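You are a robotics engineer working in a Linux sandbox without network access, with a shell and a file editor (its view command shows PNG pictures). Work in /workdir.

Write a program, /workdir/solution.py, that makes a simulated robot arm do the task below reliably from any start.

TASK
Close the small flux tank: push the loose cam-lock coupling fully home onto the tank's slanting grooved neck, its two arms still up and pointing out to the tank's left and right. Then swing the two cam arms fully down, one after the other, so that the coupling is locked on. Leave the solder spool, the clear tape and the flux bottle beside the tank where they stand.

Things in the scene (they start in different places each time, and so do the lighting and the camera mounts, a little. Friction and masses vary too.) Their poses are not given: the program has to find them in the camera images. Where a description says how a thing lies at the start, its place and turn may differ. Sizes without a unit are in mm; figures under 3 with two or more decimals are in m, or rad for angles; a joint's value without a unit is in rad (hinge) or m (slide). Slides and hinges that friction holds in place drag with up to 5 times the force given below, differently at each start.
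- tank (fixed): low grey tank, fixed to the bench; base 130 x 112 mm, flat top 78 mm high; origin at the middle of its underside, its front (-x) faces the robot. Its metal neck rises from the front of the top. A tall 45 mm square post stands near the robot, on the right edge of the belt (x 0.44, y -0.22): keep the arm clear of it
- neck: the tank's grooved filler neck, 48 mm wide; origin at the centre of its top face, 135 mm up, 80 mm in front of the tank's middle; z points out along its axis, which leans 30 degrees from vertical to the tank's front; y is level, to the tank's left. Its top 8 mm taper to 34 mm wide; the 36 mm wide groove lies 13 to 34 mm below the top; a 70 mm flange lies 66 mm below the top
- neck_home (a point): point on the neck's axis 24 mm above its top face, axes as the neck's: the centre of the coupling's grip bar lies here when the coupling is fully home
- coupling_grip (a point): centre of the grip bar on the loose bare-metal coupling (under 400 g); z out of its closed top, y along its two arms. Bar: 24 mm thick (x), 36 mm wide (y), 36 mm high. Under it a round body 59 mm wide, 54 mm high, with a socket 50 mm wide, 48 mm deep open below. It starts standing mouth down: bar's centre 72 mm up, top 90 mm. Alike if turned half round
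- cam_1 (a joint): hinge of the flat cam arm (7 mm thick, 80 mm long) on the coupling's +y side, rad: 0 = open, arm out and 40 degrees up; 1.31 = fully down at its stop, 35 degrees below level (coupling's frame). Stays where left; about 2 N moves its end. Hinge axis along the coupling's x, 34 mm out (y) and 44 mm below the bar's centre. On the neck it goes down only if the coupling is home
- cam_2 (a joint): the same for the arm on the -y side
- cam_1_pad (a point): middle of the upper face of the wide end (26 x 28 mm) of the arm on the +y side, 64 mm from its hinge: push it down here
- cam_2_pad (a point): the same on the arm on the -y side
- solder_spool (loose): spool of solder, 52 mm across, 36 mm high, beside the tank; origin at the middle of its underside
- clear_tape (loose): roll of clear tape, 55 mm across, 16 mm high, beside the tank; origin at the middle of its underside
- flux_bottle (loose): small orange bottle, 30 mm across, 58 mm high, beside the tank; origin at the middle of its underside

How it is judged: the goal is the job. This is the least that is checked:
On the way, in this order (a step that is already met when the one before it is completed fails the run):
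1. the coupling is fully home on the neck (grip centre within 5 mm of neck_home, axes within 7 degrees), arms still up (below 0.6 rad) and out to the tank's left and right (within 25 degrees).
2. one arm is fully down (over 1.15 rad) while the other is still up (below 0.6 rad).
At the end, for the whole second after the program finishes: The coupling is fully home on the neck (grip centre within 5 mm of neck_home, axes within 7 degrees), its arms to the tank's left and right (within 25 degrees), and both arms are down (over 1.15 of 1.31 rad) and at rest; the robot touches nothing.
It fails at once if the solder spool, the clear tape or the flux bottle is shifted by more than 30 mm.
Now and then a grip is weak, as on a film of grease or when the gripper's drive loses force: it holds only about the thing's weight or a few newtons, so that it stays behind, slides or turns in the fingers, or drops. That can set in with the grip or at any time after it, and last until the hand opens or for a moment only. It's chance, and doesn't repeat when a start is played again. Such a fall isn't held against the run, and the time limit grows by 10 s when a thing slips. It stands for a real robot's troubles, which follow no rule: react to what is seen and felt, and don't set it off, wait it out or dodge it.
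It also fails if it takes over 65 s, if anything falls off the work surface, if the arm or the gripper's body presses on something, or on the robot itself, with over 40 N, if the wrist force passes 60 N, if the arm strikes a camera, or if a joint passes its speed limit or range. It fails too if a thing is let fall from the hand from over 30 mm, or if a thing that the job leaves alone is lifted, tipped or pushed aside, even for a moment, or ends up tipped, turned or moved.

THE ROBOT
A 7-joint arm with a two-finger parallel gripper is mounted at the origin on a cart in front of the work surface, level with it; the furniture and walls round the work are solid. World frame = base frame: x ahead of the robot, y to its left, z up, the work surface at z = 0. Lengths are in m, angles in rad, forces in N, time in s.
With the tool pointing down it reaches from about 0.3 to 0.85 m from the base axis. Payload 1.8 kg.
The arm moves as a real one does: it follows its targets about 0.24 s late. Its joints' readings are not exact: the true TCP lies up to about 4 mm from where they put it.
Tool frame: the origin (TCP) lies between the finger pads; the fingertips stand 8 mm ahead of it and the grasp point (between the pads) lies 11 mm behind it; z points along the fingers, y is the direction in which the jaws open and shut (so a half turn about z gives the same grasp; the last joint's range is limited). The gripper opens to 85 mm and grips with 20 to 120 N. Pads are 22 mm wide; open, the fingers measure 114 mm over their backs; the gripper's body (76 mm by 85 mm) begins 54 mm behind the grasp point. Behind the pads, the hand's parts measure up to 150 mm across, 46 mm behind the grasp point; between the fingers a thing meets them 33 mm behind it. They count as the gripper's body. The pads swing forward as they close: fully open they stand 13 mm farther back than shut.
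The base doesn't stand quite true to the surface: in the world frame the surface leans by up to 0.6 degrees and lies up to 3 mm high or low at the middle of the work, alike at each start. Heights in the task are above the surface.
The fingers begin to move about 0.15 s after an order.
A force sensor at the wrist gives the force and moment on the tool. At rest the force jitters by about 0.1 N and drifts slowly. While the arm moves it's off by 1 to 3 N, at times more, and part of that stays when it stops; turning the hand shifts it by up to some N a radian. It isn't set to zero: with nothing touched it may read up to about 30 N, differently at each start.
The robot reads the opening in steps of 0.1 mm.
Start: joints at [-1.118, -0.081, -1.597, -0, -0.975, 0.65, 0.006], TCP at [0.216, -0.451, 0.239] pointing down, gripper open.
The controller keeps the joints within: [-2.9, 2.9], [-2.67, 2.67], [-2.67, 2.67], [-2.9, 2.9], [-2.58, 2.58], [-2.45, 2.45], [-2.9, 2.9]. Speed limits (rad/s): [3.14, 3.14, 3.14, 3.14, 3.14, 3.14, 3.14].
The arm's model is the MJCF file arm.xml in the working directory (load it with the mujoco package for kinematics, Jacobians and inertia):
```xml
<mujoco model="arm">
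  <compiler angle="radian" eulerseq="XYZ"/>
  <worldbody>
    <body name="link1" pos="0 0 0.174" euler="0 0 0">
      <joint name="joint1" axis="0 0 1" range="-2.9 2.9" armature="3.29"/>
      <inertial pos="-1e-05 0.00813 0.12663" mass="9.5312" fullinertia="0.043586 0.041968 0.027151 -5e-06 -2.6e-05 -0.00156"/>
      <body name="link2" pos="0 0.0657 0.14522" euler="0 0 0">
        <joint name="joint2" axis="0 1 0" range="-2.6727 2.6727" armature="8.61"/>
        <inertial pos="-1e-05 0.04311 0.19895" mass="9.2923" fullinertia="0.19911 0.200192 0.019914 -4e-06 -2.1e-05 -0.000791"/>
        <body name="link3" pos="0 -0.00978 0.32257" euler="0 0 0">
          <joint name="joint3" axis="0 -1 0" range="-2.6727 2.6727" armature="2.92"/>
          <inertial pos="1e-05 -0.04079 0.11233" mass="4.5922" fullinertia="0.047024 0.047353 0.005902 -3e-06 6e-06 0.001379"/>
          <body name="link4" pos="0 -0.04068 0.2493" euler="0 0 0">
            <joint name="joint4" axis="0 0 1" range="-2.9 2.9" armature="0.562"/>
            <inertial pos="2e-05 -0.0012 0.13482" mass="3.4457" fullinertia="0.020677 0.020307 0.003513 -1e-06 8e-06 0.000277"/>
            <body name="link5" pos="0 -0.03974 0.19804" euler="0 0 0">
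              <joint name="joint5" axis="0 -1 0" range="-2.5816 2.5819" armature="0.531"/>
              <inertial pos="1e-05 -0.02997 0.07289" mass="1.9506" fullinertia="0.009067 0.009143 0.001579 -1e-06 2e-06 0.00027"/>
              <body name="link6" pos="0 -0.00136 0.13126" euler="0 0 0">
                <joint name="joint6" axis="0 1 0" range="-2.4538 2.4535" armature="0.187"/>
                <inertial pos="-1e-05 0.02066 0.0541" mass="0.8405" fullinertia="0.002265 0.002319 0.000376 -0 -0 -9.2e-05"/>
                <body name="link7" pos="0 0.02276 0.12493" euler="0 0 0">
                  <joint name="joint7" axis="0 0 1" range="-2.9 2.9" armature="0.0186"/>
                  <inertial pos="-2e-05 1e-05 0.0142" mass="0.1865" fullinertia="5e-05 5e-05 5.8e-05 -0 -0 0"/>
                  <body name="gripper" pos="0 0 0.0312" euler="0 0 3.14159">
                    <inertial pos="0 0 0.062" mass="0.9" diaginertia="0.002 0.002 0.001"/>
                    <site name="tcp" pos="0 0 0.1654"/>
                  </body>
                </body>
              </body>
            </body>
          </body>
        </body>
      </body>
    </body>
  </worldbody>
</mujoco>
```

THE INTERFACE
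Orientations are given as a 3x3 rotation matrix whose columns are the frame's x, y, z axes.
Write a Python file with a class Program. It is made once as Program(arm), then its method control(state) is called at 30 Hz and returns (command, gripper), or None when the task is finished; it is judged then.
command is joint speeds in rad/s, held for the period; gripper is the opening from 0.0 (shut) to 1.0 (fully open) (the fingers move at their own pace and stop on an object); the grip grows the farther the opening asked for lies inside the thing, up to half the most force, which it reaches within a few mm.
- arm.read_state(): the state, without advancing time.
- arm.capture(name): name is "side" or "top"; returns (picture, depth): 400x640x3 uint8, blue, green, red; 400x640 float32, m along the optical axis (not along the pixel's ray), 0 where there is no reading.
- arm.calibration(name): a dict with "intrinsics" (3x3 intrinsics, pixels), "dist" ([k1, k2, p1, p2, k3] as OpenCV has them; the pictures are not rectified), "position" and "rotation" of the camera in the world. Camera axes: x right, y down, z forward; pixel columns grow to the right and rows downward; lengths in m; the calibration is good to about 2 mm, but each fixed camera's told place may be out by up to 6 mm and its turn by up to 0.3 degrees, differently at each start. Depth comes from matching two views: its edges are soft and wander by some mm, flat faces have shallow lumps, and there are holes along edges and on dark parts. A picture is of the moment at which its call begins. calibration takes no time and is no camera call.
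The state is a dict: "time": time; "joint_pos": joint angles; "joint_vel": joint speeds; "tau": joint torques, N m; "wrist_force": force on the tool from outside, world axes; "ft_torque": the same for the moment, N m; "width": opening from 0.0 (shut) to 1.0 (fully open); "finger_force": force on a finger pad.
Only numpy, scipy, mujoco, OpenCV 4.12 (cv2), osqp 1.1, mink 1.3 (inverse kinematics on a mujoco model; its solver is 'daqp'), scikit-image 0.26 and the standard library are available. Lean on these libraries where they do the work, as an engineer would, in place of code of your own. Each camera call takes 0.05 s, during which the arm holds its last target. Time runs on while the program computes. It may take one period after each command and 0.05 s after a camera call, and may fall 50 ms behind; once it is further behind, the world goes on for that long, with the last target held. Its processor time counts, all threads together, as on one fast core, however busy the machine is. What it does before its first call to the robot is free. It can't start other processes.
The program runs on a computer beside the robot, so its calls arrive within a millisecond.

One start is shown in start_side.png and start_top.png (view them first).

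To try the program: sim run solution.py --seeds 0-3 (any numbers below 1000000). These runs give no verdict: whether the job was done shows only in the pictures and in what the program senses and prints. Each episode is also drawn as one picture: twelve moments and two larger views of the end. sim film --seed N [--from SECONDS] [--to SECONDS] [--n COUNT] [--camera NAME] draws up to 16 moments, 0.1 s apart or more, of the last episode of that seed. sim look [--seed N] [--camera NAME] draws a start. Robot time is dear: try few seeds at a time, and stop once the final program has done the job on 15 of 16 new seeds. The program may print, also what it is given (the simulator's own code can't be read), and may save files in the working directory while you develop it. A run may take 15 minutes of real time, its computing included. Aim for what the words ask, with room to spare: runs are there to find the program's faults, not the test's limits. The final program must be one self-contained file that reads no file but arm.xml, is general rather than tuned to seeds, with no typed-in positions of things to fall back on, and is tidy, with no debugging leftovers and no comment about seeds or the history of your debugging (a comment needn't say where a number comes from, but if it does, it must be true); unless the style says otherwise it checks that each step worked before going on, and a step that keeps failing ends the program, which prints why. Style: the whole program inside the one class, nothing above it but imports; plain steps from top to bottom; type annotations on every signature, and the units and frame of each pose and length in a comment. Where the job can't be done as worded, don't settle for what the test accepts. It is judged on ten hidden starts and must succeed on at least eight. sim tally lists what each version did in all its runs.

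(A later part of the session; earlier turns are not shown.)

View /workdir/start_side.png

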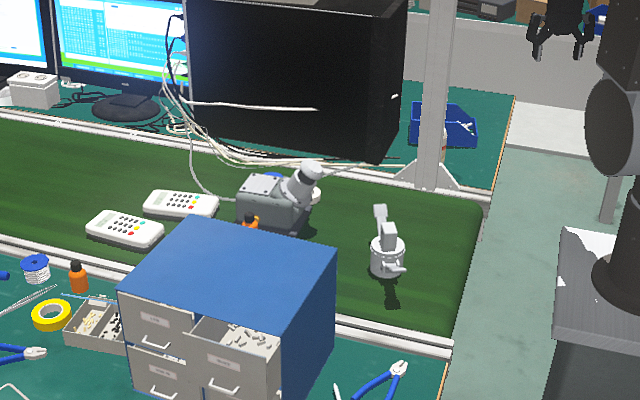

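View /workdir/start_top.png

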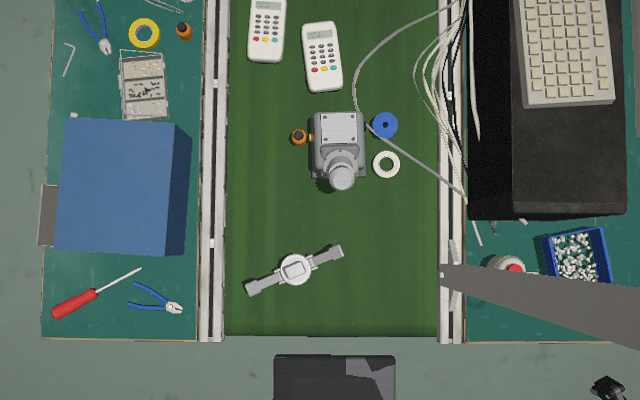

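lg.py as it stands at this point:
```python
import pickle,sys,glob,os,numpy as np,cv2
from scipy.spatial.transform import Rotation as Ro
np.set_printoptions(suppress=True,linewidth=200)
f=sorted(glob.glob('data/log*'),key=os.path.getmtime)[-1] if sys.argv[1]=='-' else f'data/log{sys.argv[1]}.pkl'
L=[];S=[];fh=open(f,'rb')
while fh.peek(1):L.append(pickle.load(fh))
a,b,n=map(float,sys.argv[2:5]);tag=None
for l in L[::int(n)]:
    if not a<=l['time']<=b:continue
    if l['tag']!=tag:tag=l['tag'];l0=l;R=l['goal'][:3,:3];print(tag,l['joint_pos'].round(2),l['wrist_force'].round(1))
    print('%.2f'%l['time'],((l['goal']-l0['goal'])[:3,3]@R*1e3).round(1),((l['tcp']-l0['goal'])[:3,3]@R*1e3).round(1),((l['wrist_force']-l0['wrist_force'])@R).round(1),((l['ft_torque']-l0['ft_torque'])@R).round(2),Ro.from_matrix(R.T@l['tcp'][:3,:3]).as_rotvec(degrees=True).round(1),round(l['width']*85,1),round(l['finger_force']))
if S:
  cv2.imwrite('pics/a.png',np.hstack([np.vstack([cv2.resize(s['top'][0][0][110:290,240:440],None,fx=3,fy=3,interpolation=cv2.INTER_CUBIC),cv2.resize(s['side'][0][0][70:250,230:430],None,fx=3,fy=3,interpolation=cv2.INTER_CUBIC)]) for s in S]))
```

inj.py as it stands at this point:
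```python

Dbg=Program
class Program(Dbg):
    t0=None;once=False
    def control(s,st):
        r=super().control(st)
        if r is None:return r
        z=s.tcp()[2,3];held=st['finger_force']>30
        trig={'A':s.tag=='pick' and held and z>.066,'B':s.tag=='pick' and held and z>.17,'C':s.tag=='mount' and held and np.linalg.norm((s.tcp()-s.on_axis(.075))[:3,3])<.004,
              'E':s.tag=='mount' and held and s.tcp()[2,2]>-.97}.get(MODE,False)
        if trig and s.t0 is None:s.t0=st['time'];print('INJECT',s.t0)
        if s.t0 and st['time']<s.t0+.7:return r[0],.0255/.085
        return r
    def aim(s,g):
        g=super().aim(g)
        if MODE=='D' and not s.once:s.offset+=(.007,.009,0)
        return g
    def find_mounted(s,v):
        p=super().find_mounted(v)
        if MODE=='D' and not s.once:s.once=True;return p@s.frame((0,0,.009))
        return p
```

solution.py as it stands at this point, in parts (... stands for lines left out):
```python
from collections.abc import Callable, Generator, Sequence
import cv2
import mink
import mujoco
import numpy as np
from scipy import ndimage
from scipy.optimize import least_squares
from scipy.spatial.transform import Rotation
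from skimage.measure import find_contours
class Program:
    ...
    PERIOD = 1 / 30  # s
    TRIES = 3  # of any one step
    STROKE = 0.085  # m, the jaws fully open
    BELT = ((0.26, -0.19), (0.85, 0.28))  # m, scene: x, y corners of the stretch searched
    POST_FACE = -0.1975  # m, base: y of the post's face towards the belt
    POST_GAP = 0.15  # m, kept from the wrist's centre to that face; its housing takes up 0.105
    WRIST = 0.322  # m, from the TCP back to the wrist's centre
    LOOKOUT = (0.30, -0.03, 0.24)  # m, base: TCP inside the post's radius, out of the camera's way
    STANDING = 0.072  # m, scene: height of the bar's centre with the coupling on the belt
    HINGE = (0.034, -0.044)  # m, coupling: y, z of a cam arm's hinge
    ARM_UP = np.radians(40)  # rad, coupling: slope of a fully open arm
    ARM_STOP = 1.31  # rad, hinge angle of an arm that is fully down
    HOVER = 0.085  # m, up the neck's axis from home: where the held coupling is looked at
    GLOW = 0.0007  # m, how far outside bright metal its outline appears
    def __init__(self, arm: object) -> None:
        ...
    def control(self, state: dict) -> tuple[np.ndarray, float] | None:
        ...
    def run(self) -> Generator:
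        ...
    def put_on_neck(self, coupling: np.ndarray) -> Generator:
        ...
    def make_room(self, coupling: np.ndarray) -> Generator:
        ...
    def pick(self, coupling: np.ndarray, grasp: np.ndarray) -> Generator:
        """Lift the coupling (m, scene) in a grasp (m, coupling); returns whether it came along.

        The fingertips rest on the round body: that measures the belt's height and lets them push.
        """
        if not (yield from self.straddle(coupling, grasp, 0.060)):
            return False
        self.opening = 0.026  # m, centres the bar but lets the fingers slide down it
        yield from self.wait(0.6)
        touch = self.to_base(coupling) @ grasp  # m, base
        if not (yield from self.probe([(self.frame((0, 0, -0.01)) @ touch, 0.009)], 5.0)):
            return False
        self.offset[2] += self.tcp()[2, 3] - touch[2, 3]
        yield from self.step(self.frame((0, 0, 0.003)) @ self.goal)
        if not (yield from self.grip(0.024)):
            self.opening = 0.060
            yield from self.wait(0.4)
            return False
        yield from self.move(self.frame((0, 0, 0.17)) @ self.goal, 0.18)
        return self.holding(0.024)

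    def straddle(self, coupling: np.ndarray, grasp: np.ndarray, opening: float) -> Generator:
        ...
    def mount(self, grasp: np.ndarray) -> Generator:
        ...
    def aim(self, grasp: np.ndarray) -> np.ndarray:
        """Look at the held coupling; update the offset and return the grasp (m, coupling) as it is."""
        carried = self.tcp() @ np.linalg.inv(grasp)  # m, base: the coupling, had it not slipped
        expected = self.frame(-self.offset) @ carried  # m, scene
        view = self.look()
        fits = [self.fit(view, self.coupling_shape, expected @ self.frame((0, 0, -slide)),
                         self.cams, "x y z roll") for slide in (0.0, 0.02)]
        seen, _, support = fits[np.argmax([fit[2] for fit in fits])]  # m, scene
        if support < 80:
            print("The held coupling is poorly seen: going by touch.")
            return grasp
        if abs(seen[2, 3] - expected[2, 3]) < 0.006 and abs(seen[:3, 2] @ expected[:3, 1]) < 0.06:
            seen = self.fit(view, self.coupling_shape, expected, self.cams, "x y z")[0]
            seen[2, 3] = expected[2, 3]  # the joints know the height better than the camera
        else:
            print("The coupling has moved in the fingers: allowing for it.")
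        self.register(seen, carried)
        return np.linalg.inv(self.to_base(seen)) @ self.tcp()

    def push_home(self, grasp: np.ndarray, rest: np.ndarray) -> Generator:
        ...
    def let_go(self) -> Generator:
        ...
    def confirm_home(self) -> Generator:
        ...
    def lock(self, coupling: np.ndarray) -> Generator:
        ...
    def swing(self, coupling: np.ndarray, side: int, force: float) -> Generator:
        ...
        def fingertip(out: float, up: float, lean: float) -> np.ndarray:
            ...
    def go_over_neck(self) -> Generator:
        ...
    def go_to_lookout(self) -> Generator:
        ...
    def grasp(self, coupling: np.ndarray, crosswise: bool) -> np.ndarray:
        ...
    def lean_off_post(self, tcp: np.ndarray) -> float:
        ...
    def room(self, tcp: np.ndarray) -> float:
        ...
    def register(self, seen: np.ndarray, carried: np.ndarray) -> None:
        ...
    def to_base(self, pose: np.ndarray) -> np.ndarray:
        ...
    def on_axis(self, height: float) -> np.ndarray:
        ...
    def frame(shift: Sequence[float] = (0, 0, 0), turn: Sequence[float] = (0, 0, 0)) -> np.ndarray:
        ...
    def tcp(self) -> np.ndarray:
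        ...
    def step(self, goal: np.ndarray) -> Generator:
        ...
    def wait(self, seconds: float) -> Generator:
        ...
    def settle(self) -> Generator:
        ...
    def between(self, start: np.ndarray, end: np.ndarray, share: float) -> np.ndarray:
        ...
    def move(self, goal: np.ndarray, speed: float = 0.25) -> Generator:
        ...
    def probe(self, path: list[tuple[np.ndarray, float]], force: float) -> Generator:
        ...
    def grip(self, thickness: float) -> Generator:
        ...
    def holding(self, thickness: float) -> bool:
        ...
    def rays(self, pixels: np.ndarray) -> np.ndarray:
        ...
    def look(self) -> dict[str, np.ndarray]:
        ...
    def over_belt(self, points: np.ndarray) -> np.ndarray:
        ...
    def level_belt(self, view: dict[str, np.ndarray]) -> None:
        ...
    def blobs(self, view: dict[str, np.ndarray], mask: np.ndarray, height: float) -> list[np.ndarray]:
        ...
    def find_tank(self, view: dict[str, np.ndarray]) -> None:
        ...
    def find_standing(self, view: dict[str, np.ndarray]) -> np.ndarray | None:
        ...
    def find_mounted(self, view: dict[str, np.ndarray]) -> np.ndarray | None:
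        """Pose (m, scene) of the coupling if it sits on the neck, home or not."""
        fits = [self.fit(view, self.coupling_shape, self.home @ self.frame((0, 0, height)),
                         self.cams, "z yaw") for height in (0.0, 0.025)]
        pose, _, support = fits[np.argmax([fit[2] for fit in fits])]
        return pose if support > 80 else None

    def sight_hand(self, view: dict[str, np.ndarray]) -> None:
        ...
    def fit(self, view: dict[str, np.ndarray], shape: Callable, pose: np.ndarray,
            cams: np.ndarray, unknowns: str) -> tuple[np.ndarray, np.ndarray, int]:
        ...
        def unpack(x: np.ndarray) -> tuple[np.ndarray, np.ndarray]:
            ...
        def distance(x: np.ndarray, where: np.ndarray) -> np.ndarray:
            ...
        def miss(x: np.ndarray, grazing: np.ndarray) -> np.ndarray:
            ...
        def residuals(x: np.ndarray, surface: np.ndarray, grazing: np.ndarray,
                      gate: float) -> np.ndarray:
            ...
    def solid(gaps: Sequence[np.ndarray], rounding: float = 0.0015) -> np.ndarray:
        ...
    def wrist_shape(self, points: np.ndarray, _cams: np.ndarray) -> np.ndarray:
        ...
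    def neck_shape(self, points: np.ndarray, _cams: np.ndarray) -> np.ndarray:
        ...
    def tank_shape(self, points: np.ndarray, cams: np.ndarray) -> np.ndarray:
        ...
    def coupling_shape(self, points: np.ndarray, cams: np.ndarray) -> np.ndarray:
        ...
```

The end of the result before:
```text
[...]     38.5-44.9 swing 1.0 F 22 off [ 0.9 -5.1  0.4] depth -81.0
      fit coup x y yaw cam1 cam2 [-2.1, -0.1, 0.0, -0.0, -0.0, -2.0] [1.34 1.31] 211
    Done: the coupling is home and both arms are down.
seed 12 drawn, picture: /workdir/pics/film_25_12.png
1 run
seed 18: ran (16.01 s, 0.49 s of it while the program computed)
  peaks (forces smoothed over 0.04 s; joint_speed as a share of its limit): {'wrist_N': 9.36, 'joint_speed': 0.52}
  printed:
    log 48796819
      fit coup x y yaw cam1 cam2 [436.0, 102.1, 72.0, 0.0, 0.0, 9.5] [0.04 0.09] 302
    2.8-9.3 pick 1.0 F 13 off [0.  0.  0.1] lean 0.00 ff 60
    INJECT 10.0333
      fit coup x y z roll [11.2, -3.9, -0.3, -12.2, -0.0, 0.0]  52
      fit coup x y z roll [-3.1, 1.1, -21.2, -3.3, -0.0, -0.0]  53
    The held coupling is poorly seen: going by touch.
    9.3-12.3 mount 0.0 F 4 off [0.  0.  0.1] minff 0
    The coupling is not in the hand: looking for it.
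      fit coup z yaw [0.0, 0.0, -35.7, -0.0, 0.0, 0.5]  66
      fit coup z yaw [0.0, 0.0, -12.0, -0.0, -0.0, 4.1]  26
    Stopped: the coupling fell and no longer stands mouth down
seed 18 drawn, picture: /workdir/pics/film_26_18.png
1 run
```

```bash
cd /workdir; python -c "
import cv2,numpy as np
cv2.imwrite('pics/a.png',cv2.resize(np.vstack([cv2.imread(f'pics/{f}.png')[775:1075,150:1100] for f in('film_23_2','film_26_18')]),None,fx=2,fy=2,interpolation=cv2.INTER_CUBIC))"; python lg.py 48796819 9.8 12.3 4; sim tally
```

View /workdir/pics/a.png

```text
mount [ 0.27 -0.25 -1.77 -0.04 -0.99  0.53  1.77] [-3.  -2.9 -4. ]
9.80 [0. 0. 0.] [  6.5  42.2 -20. ] [0. 0. 0.] [0. 0. 0.] [-9.9 -2.3 -8.5] 23.2 60
9.93 [ -3.9 -23.3   8.9] [  3.7  22.  -11.7] [ 1.2 -2.3 -1.3] [-0.06 -0.03  0.01] [-5.3 -1.1 -4.2] 23.2 60
10.07 [ -7.1 -42.8  16.4] [ 0.6 -0.3 -2.6] [ 0.9 -2.2 -0.7] [-0.18 -0.07  0.03] [-0.2  0.3  0.5] 23.2 60
10.20 [ -9.2 -55.5  21.3] [ -2.3 -21.8   5.6] [ 2.1 -0.8 -2.8] [-0.15 -0.04  0.05] [4.8 1.6 5. ] 24.5 0
10.33 [ -9.7 -58.7  22.5] [ -5.8 -41.6   9.9] [ 0.9 -0.6 -2.7] [-0.16 -0.08  0.07] [9.1 2.4 8.6] 25.5 0
10.47 [ -9.7 -58.7  22.5] [ -9.  -54.   13.3] [ 1.1 -2.8 -3.4] [-0.1  -0.11  0.05] [11.9  2.7 10.8] 25.5 0
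10.60 [ -9.7 -58.7  22.5] [-10.2 -58.9  15. ] [ 0.6 -2.4 -3.8] [-0.1  -0.1   0.05] [13.   2.9 11.7] 25.5 0
10.73 [ -9.7 -58.7  22.5] [-10.2 -59.9  17.9] [ 1.2 -2.2 -3.3] [-0.13 -0.1   0.06] [13.3  3.  12. ] 25.5 0
11.20 [ -9.6 -58.9  23.5] [-10.1 -59.7  21.1] [ 1.  -2.4 -3.7] [-0.14 -0.11  0.06] [13.4  3.1 12. ] 0.0 0
11.33 [ -9.1 -60.3  29.8] [-10.3 -59.9  21.3] [ 1.5 -2.1 -4. ] [-0.14 -0.1   0.08] [13.5  3.1 11.9] 0.0 0
11.47 [ -8.4 -62.5  39.3] [-11.8 -60.7  23.4] [ 0.9 -2.3 -4.2] [-0.11 -0.11  0.06] [13.5  3.  11.8] 0.0 0
11.60 [ -7.6 -64.6  48.3] [-11.7 -61.2  30. ] [ 0.4 -2.7 -4.6] [-0.13 -0.1   0.06] [13.4  3.1 11.7] 0.0 0
11.73 [ -7.2 -65.7  53.3] [-10.1 -63.1  39.1] [ 0.6 -2.7 -4. ] [-0.13 -0.1   0.07] [13.4  3.1 11.8] 0.0 0
11.87 [ -7.2 -65.8  53.6] [ -8.5 -64.8  47. ] [ 0.8 -1.9 -3.6] [-0.13 -0.11  0.07] [13.3  3.2 11.9] 0.0 0
12.00 [ -7.2 -65.8  53.6] [ -7.7 -65.9  51. ] [ 0.9 -2.2 -3.5] [-0.13 -0.09  0.07] [13.4  3.2 11.9] 0.0 0
12.13 [ -7.2 -65.8  53.6] [ -7.7 -66.9  51.6] [ 1.3 -2.4 -3.6] [-0.13 -0.11  0.06] [13.4  3.1 11.9] 0.0 0
12.27 [ -7.2 -65.8  53.6] [ -7.7 -67.1  52. ] [ 1.4 -2.1 -3.7] [-0.15 -0.11  0.07] [13.5  3.1 11.9] 0.0 0
version 1, grab.py: 6 runs, on seeds 0-5; peak wrist force 1 N, highest fall 0 mm, largest shift of a thing to be left alone 0 mm
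version 2, exp.py: 1 runs, on seeds 3; peak wrist force 33 N, highest fall 0 mm, largest shift of a thing to be left alone 0 mm
version 3, exp.py: 4 runs, on seeds 23,28,36,44; peak wrist force 13 N, highest fall 0 mm, largest shift of a thing to be left alone 0 mm
version 4, exp.py: 1 runs, on seeds 36; peak wrist force 60 N, highest fall 0 mm, largest shift of a thing to be left alone 0 mm
version 5, exp.py: 1 runs, on seeds 36; peak wrist force 27 N, highest fall 0 mm, largest shift of a thing to be left alone 0 mm
version 6, exp.py: 1 runs, on seeds 28; peak wrist force 23 N, highest fall 0 mm, largest shift of a thing to be left alone 0 mm
version 7, exp.py: 7 runs, on seeds 20-25,44; peak wrist force 27 N, highest fall 0 mm, largest shift of a thing to be left alone 0 mm
version 8, exp.py: 1 runs, on seeds 0; peak wrist force 23 N, highest fall 27 mm, largest shift of a thing to be left alone 0 mm
version 9, exp.py: 1 runs, on seeds 2; peak wrist force 11 N, highest fall 365 mm, largest shift of a thing to be left alone 0 mm
version 10, exp.py: 1 runs, on seeds 5; peak wrist force 23 N, highest fall 0 mm, largest shift of a thing to be left alone 0 mm
version 11, exp.py: 1 runs, on seeds 12; peak wrist force 33 N, highest fall 0 mm, largest shift of a thing to be left alone 0 mm
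version 12, exp.py: 1 runs, on seeds 18; peak wrist force 9 N, highest fall 48 mm, largest shift of a thing to be left alone 0 mm
The program as it stands hasn't run.
```

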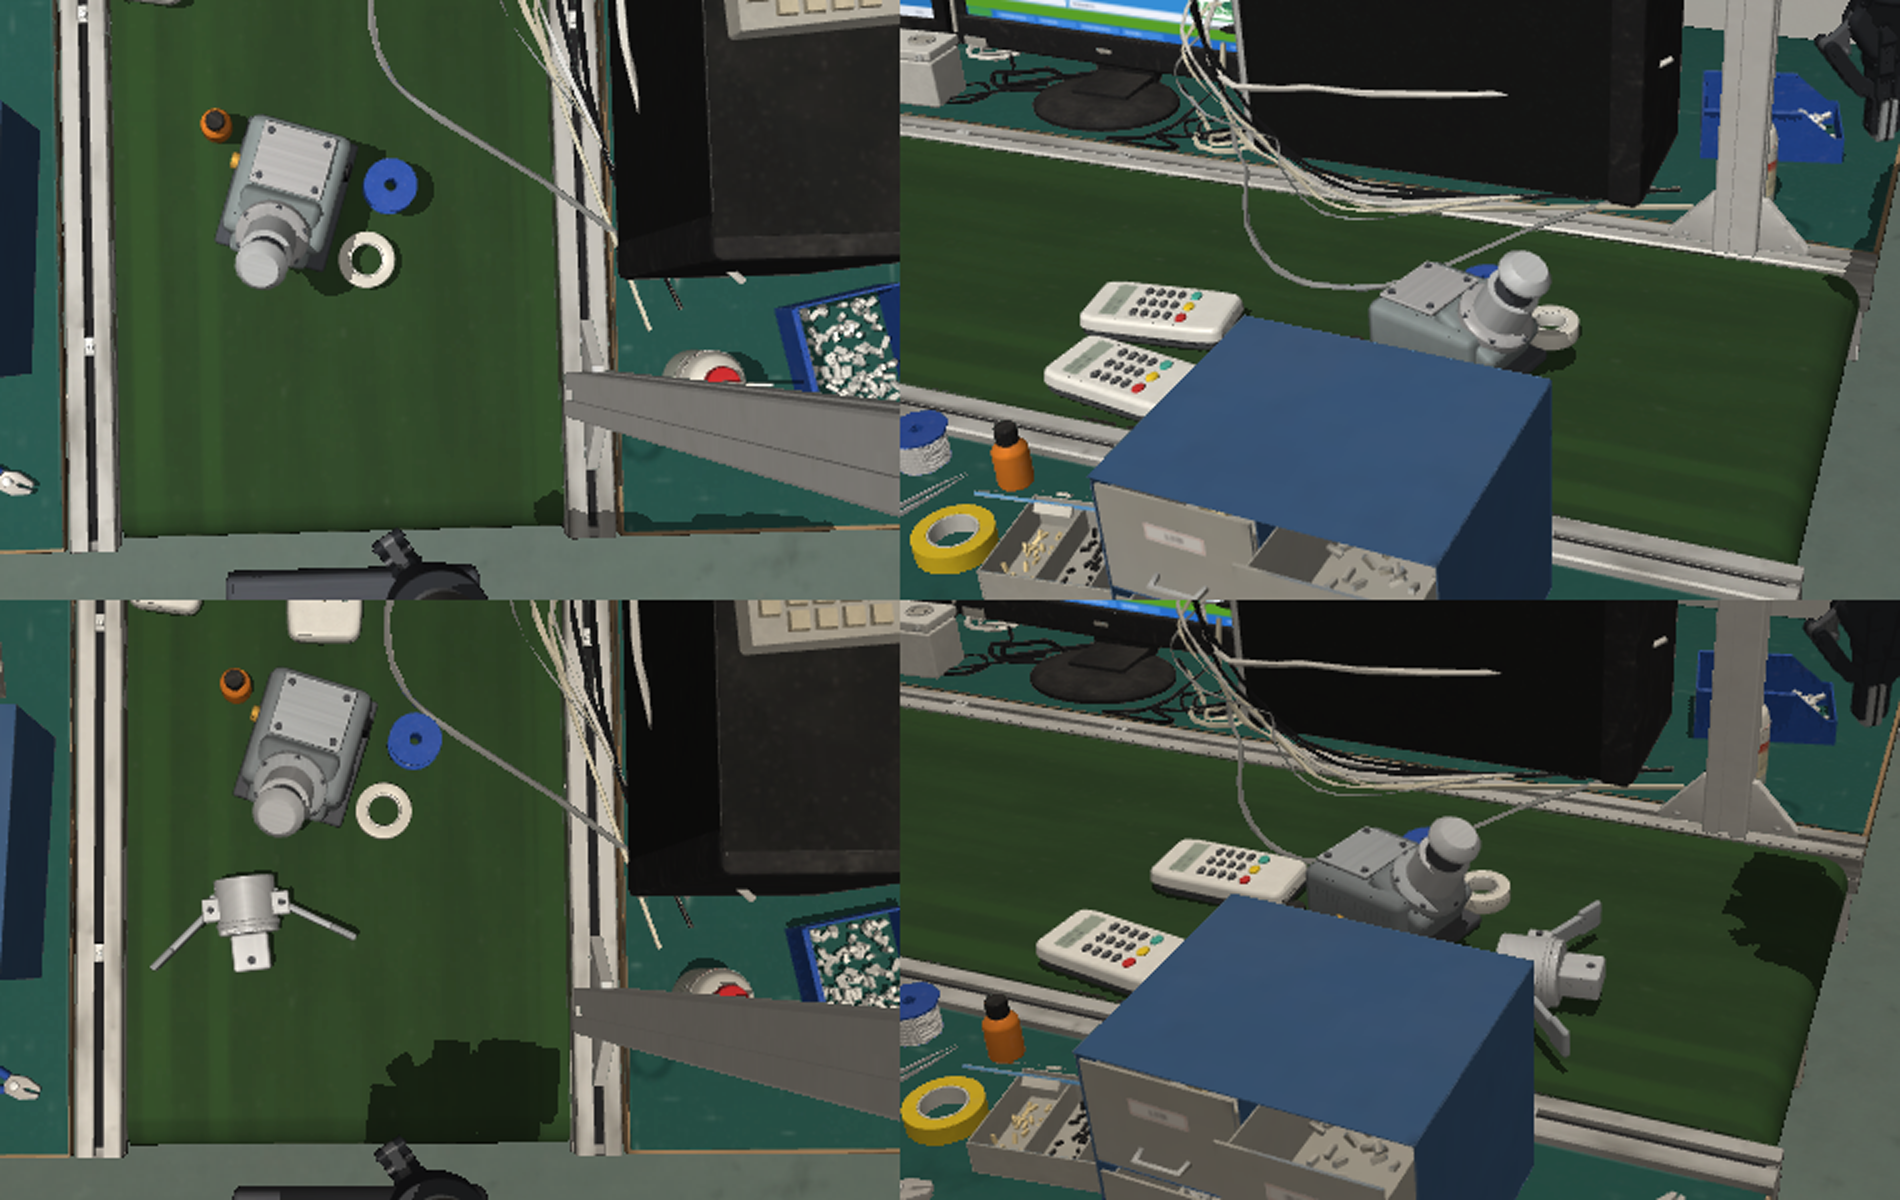

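```bash
cd /workdir; python - <<'E'
import pickle,glob,numpy as np
for f in glob.glob('data/log*'):
    L=[];fh=open(f,'rb')
    while fh.peek(1):L.append(pickle.load(fh))
    if len(L)<5:continue
    L=[l for l in L if l['tag']=='pick'];F=np.array([l['wrist_force'][2] for l in L]);w=np.array([l['width']*85 for l in L]);i=np.argmax(w<55)
    print(f,(F[i-6:i].mean()-F[-12:].mean()).round(1),(F[i-25:i-19].mean()-F[-12:].mean()).round(1),min(l['finger_force'] for l in L[-25:]))
E
sim film --seed 2 --from 9.2 --to 10.7 --n 12 --camera side
```

```text
data/log51602352.pkl 2.9 3.1 59.63045910000801
data/log52348347.pkl 3.1 3.5 59.54477293879904
data/log50034381.pkl 2.7 3.0 59.91797304712236
data/log49345197.pkl 3.2 3.1 61.159257615154274
data/log51941539.pkl 2.8 2.9 60.12848986506924
data/log49887786.pkl 3.7 4.1 61.103234157429824
data/log50311141.pkl 2.8 2.9 0.0
data/log51709846.pkl 3.7 4.0 59.75348277971477
data/log48801717.pkl 2.2 2.6 65.66145423817488
data/log48796819.pkl 3.5 3.7 59.9949987100365
data/log48851430.pkl 2.5 2.8 60.86509885266423
data/log49803754.pkl 3.0 3.7 59.975976683199406
data/log51559313.pkl 2.8 2.9 61.66109215468168
data/log51925463.pkl 2.6 2.8 59.012043090333464
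picture: /workdir/pics/part_2_2.png
```

View /workdir/pics/part_2_2.png

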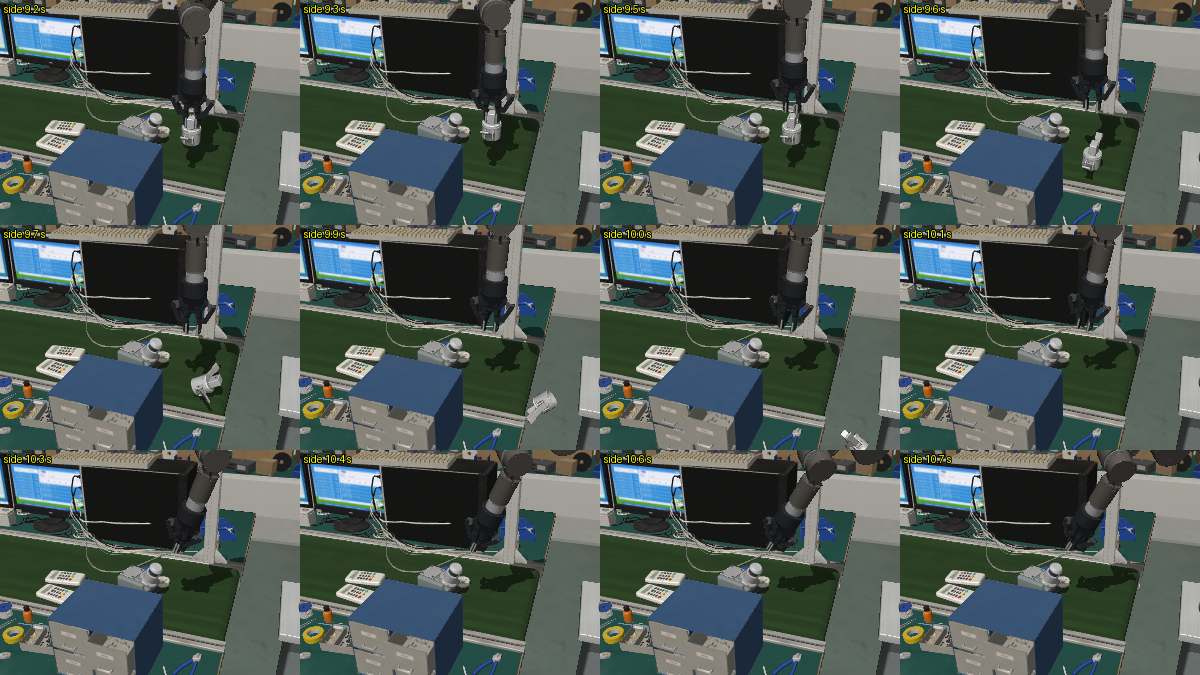

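```bash
cd /workdir; python - <<'E'
s=open('solution.py').read()
for a,b in [
('''        self.opening = 0.026  # m, centres''','''        empty = yield from self.wait(0.2)  # N, base
        self.opening = 0.026  # m, centres'''),
('''        if not (yield from self.probe([(self.frame((0, 0, -0.01)) @ touch, 0.009)], 5.0)):
            return False
        self.offset[2] += self.tcp()[2, 3] - touch[2, 3]
        yield from self.step(self.frame((0, 0, 0.003)) @ self.goal)
        if not (yield from self.grip(0.024)):
            self.opening = 0.060
            yield from self.wait(0.4)
            return False
        yield from self.move(self.frame((0, 0, 0.17)) @ self.goal, 0.18)
        return self.holding(0.024)
''','''        if (yield from self.probe([(self.frame((0, 0, -0.01)) @ touch, 0.009)], 5.0)):
            self.offset[2] += self.tcp()[2, 3] - touch[2, 3]
            yield from self.step(self.frame((0, 0, 0.003)) @ self.goal)
            if (yield from self.grip(0.024)) and (yield from self.weigh(empty)):
                yield from self.move(self.frame((0, 0, 0.15)) @ self.goal, 0.18)
                return self.holding(0.024)
        self.opening = 0.060
        yield from self.wait(0.4)
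        return False

    def weigh(self, empty: np.ndarray) -> Generator:
        """Raise the coupling a little; if it is not firmly carried, set it down and return False.

        empty is the wrist force (N, base) with nothing in the hand.
        """
        down = self.goal  # m, base
        yield from self.move(self.frame((0, 0, 0.015)) @ down)
        yield from self.wait(0.4)
        weight = (empty - (yield from self.wait(0.25)))[2]  # N
        if weight > 1.2 and self.state["finger_force"] > 20:
            return True
        yield from self.move(self.frame((0, 0, 0.002)) @ down, 0.05)
        yield from self.wait(0.2)
        return False
'''),
("expected[2, 3]) < 0.006","expected[2, 3]) < 0.008"),
("""        if support < 80:
""","""        if support < 100:
"""),
("support > 80 else","support > 100 else"),
]:
    assert a in s,a;s=s.replace(a,b)
open('solution.py','w').write(s)
E
sed -i "s/'A':s.tag=='pick' and held and z>.066/'A':s.tag=='pick' and held and s.goal[2,3]>.07/; s/s.t0+.7/s.t0+.35/" inj.py
(cat solution.py dbg_part.py inj.py; echo "MODE='A'") > exp.py; sim run exp.py --seeds 17 | grep -v '  fit'; cat solution.py dbg_part.py > exp.py;  sim run exp.py --seeds 11 | grep -v 'fit tank'
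```

```text
seed 17: ran (42.47 s, 0.57 s of it while the program computed)
  peaks (forces smoothed over 0.04 s; joint_speed as a share of its limit): {'wrist_N': 23.11, 'joint_speed': 0.39}
  printed:
    log 51416482
    2.8-8.2 make_room [412.3, 30.9, 72.0, 0.0, 0.0, -11.6] F 27 off [0. 0. 0.] 
    INJECT 14.4417
    8.2-16.4 pick 1.0 F 22 off [0.  0.  0.4] lean 0.00 ff 61
    The coupling has moved in the fingers: allowing for it.
    19.1-25.2 push_home -0.0023 F 25 off [ 7.8 -3.3  0.4] 
    16.4-26.2 mount 1.0 F 24 off [ 7.9 -3.   0.4] minff 61
    26.9-33.6 swing 1.0 F 24 off [ 7.8 -4.1  0.4] depth -82.5
    33.6-39.9 swing 1.0 F 23 off [ 7.8 -4.1  0.4] depth -80.6
    Done: the coupling is home and both arms are down.
seed 17 drawn, picture: /workdir/pics/film_27_17.png
1 run
seed 11: ran (36.99 s, 0.69 s of it while the program computed)
  peaks (forces smoothed over 0.04 s; joint_speed as a share of its limit): {'wrist_N': 26.03, 'joint_speed': 0.46}
  printed:
    log 49441131
      fit neck x y [-1.2, -0.1, 0.0, -0.0, -0.0, -0.0]  57
      fit coup x y yaw cam1 cam2 [513.8, 96.1, 72.0, 0.0, 0.0, -43.6] [0.22 0.07] 322
    2.8-11.1 pick 1.0 F 19 off [0. 0. 0.] lean 0.00 ff 60
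      fit coup x y z roll [-7.7, 2.4, 2.4, 0.7, 0.0, 0.0]  276
      fit coup x y z roll [-7.6, 2.4, 22.6, 0.7, 0.0, 0.0]  277
      fit coup x y z [-7.5, 2.3, 2.9, -0.0, 0.0, 0.0]  273
    14.2-19.6 push_home 0.0016 F 29 off [ 6.7 -4.8  0. ] 
    11.1-20.6 mount 1.0 F 28 off [ 7.4 -5.2  0. ] minff 60
      fit wris x y [5.0, -0.1, 0.0, 0.0, -0.0, 0.0]  126
      fit coup z yaw [0.0, -0.0, 4.1, -0.0, -0.0, 0.1]  205
      fit coup z yaw [-0.0, -0.0, -20.8, 0.0, -0.0, 0.2]  206
    21.3-28.0 swing 1.0 F 23 off [ 9.1 -0.5  0. ] depth -82.5
    28.0-34.4 swing 1.0 F 24 off [ 9.1 -0.5  0. ] depth -81.1
      fit coup x y yaw cam1 cam2 [-2.1, -0.0, 0.0, 0.0, 0.0, -2.3] [1.33 1.3 ] 234
    Done: the coupling is home and both arms are down.
seed 11 drawn, picture: /workdir/pics/film_28_11.png
1 run
```

```bash
cd /workdir; sed -i "s/s.t0+.35/s.t0+1.7/" inj.py; (cat solution.py dbg_part.py inj.py; echo "MODE='A'") > exp.py; sim run exp.py --seeds 47 | grep -v '  fit' | tee o.txt; grep -q Done o.txt && sim run solution.py --seeds 1000-1007
```

```text
seed 47: ran (48.38 s, 0.89 s of it while the program computed)
  peaks (forces smoothed over 0.04 s; joint_speed as a share of its limit): {'wrist_N': 23.39, 'joint_speed': 0.43}
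  printed:
    log 50249374
    INJECT 8.9167
    2.9-10.9 pick 0.0 F 13 off [0.  0.  0.2] lean 0.07 ff 0
    The coupling is not in the hand: looking for it.
    13.3-21.7 pick 1.0 F 12 off [0.  0.  0.3] lean 0.06 ff 62
    25.2-30.9 push_home 0.0002 F 21 off [-1.5 -0.7  0.3] 
    21.7-31.9 mount 1.0 F 20 off [-0.8  0.   0.3] minff 62
    32.6-39.5 swing 1.0 F 22 off [-2.3 -4.8  0.3] depth -84.2
    39.5-45.8 swing 1.0 F 24 off [-2.3 -4.8  0.3] depth -80.2
    Done: the coupling is home and both arms are down.
seed 47 drawn, picture: /workdir/pics/film_29_47.png
1 run
seed 1000: ran (36.82 s, 0.72 s of it while the program computed)
  peaks (forces smoothed over 0.04 s; joint_speed as a share of its limit): {'wrist_N': 24.36, 'joint_speed': 0.43}
  printed:
    Done: the coupling is home and both arms are down.
seed 1001: ran (36.37 s, 0.8 s of it while the program computed)
  peaks (forces smoothed over 0.04 s; joint_speed as a share of its limit): {'wrist_N': 20.93, 'joint_speed': 0.36}
  printed:
    Done: the coupling is home and both arms are down.
seed 1002: ran (36.78 s, 0.68 s of it while the program computed)
  peaks (forces smoothed over 0.04 s; joint_speed as a share of its limit): {'wrist_N': 21.37, 'joint_speed': 0.37}
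  printed:
    Done: the coupling is home and both arms are down.
seed 1003: ran (37.0 s, 0.83 s of it while the program computed)
  peaks (forces smoothed over 0.04 s; joint_speed as a share of its limit): {'wrist_N': 22.73, 'joint_speed': 0.37}
  printed:
    Done: the coupling is home and both arms are down.
seed 1004: ran (46.85 s, 0.7 s of it while the program computed)
  peaks (forces smoothed over 0.04 s; joint_speed as a share of its limit): {'wrist_N': 23.7, 'joint_speed': 0.47}
  printed:
    The coupling is not in the hand: looking for it.
    Done: the coupling is home and both arms are down.
seed 1005: ran (36.76 s, 0.69 s of it while the program computed)
  peaks (forces smoothed over 0.04 s; joint_speed as a share of its limit): {'wrist_N': 23.44, 'joint_speed': 0.36}
  printed:
    Done: the coupling is home and both arms are down.
seed 1006: ran (36.6 s, 0.67 s of it while the program computed)
  peaks (forces smoothed over 0.04 s; joint_speed as a share of its limit): {'wrist_N': 24.06, 'joint_speed': 0.36}
  printed:
    Done: the coupling is home and both arms are down.
seed 1007: ran (36.4 s, 0.67 s of it while the program computed)
  peaks (forces smoothed over 0.04 s; joint_speed as a share of its limit): {'wrist_N': 23.69, 'joint_speed': 0.36}
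  printed:
    Done: the coupling is home and both arms are down.
seed 1000 drawn, picture: /workdir/pics/film_37_1000.png
seed 1001 drawn, picture: /workdir/pics/film_37_1001.png
seed 1002 drawn, picture: /workdir/pics/film_37_1002.png
seed 1003 drawn, picture: /workdir/pics/film_37_1003.png
seed 1004 drawn, picture: /workdir/pics/film_37_1004.png
seed 1005 drawn, picture: /workdir/pics/film_37_1005.png
seed 1006 drawn, picture: /workdir/pics/film_37_1006.png
seed 1007 drawn, picture: /workdir/pics/film_37_1007.png
8 run
```

```bash
cd /workdir; sim run solution.py --seeds 1008-1015 | grep -v drawn; sim tally | tail -3; python - <<'E'
import cv2,glob,numpy as np,ast
o=[]
for s in range(1000,1016):
    g=cv2.imread(glob.glob(f'pics/film_*_{s}.png')[0]);t=cv2.resize(np.hstack([g[800:960,200:410],g[810:970,800:980]]),None,fx=1.3,fy=1.3,interpolation=cv2.INTER_CUBIC);cv2.putText(t,str(s),(3,18),0,.6,(0,255,255),2);o.append(t)
cv2.imwrite('pics/a.png',np.vstack([np.hstack(o[i:i+4]) for i in range(0,16,4)]))
t=ast.parse(open('solution.py').read());print({type(n).__name__ for n in t.body})
print([n.name for n in ast.walk(t) if isinstance(n,ast.FunctionDef) and (n.returns is None or any(a.annotation is None and a.arg!='self' for a in n.args.args))])
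E
sim film --seed 1004 --from 6.5 --to 12 --n 12 --camera side
```

View /workdir/pics/a.png

```text
seed 1008: ran (42.88 s, 0.74 s of it while the program computed)
  peaks (forces smoothed over 0.04 s; joint_speed as a share of its limit): {'wrist_N': 23.28, 'joint_speed': 0.45}
  printed:
    Done: the coupling is home and both arms are down.
seed 1009: ran (37.12 s, 0.82 s of it while the program computed)
  peaks (forces smoothed over 0.04 s; joint_speed as a share of its limit): {'wrist_N': 23.29, 'joint_speed': 0.37}
  printed:
    Done: the coupling is home and both arms are down.
seed 1010: ran (35.83 s, 0.73 s of it while the program computed)
  peaks (forces smoothed over 0.04 s; joint_speed as a share of its limit): {'wrist_N': 23.9, 'joint_speed': 0.36}
  printed:
    Done: the coupling is home and both arms are down.
seed 1011: ran (42.61 s, 0.81 s of it while the program computed)
  peaks (forces smoothed over 0.04 s; joint_speed as a share of its limit): {'wrist_N': 25.04, 'joint_speed': 0.4}
  printed:
    Done: the coupling is home and both arms are down.
seed 1012: ran (37.16 s, 0.66 s of it while the program computed)
  peaks (forces smoothed over 0.04 s; joint_speed as a share of its limit): {'wrist_N': 22.07, 'joint_speed': 0.41}
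  printed:
    Done: the coupling is home and both arms are down.
seed 1013: ran (42.39 s, 0.76 s of it while the program computed)
  peaks (forces smoothed over 0.04 s; joint_speed as a share of its limit): {'wrist_N': 25.11, 'joint_speed': 0.39}
  printed:
    Done: the coupling is home and both arms are down.
seed 1014: ran (36.22 s, 0.65 s of it while the program computed)
  peaks (forces smoothed over 0.04 s; joint_speed as a share of its limit): {'wrist_N': 23.78, 'joint_speed': 0.36}
  printed:
    Done: the coupling is home and both arms are down.
seed 1015: ran (37.15 s, 0.75 s of it while the program computed)
  peaks (forces smoothed over 0.04 s; joint_speed as a share of its limit): {'wrist_N': 23.02, 'joint_speed': 0.53}
  printed:
    Done: the coupling is home and both arms are down.
8 run
version 14, exp.py: 1 runs, on seeds 11; peak wrist force 26 N, highest fall 0 mm, largest shift of a thing to be left alone 0 mm
version 15, exp.py: 1 runs, on seeds 47; peak wrist force 23 N, highest fall 0 mm, largest shift of a thing to be left alone 0 mm
version 16, solution.py as it stands: 16 runs, on seeds 1000-1015; peak wrist force 25 N, highest fall 0 mm, largest shift of a thing to be left alone 0 mm
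{'Import', 'ImportFrom', 'ClassDef'}
[]
picture: /workdir/pics/part_3_1004.png
```

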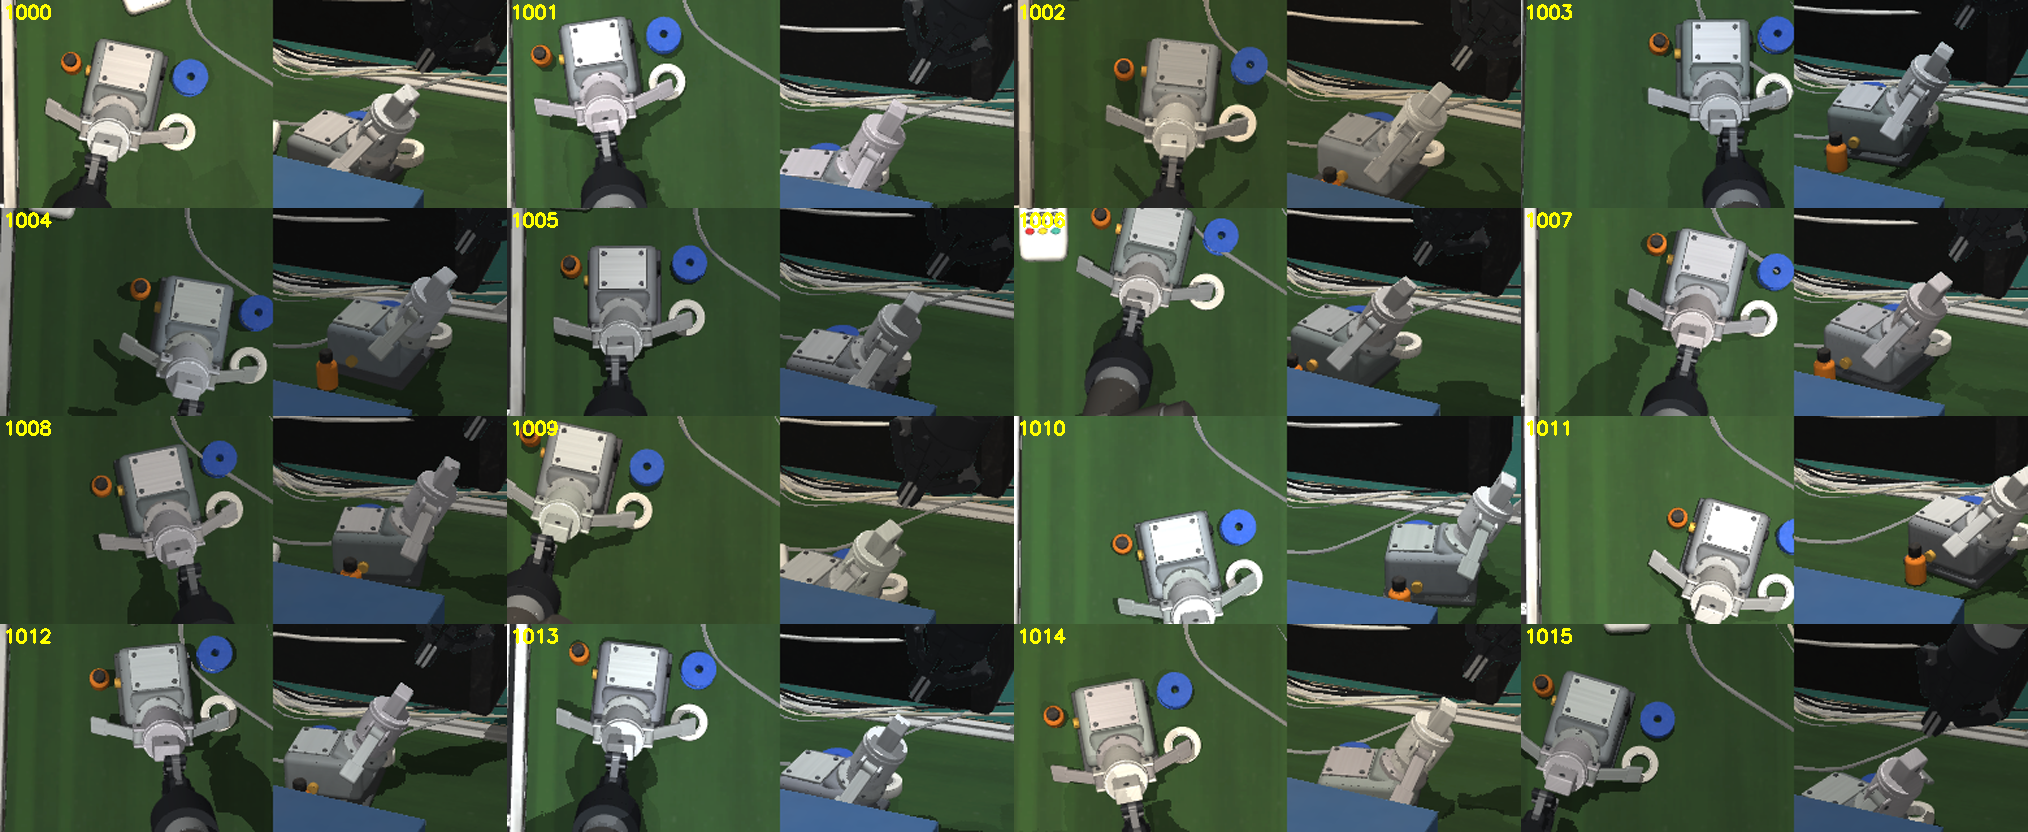

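View /workdir/pics/part_3_1004.png

```bash
cd /workdir; mkdir -p dev; for f in *.py *.txt *.npy data; do [ $f = solution.py ] || mv $f dev/; done; rm -rf __pycache__; ls; grep -n -i 'seed\|debug\|pickle' solution.py; sim tally | tail -1
```

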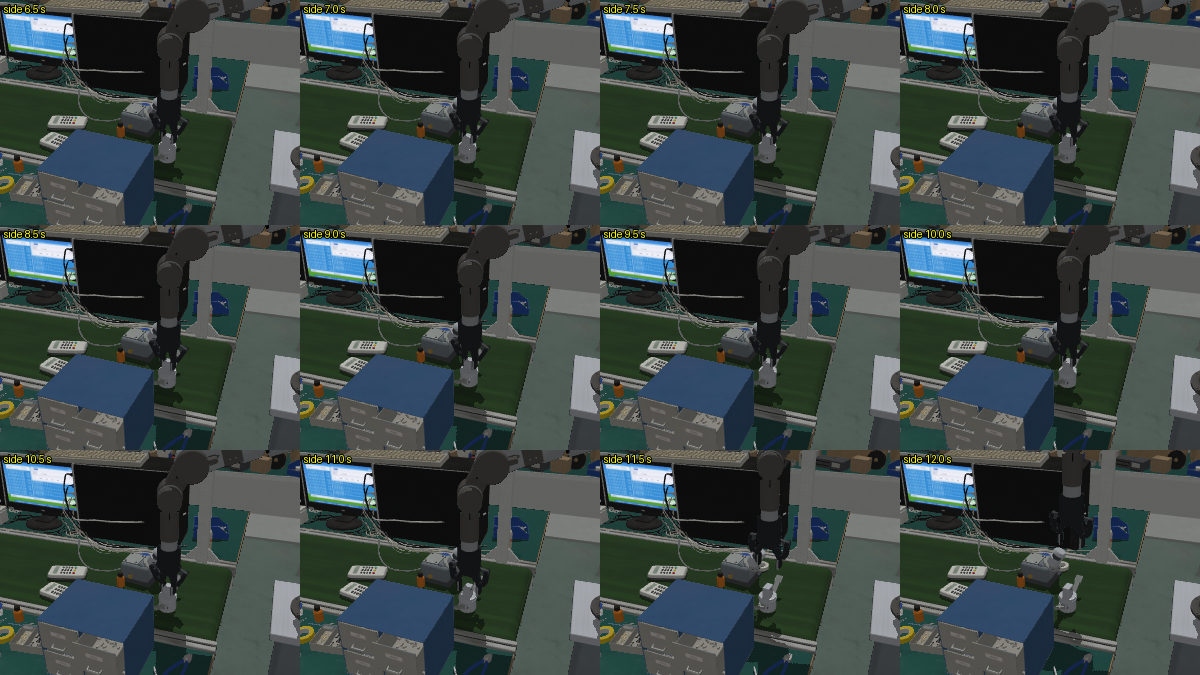

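```text
arm.xml
dev
pics
solution.py
start_side.png
start_top.png
version 16, solution.py as it stands: 16 runs, on seeds 1000-1015; peak wrist force 25 N, highest fall 0 mm, largest shift of a thing to be left alone 0 mm
```

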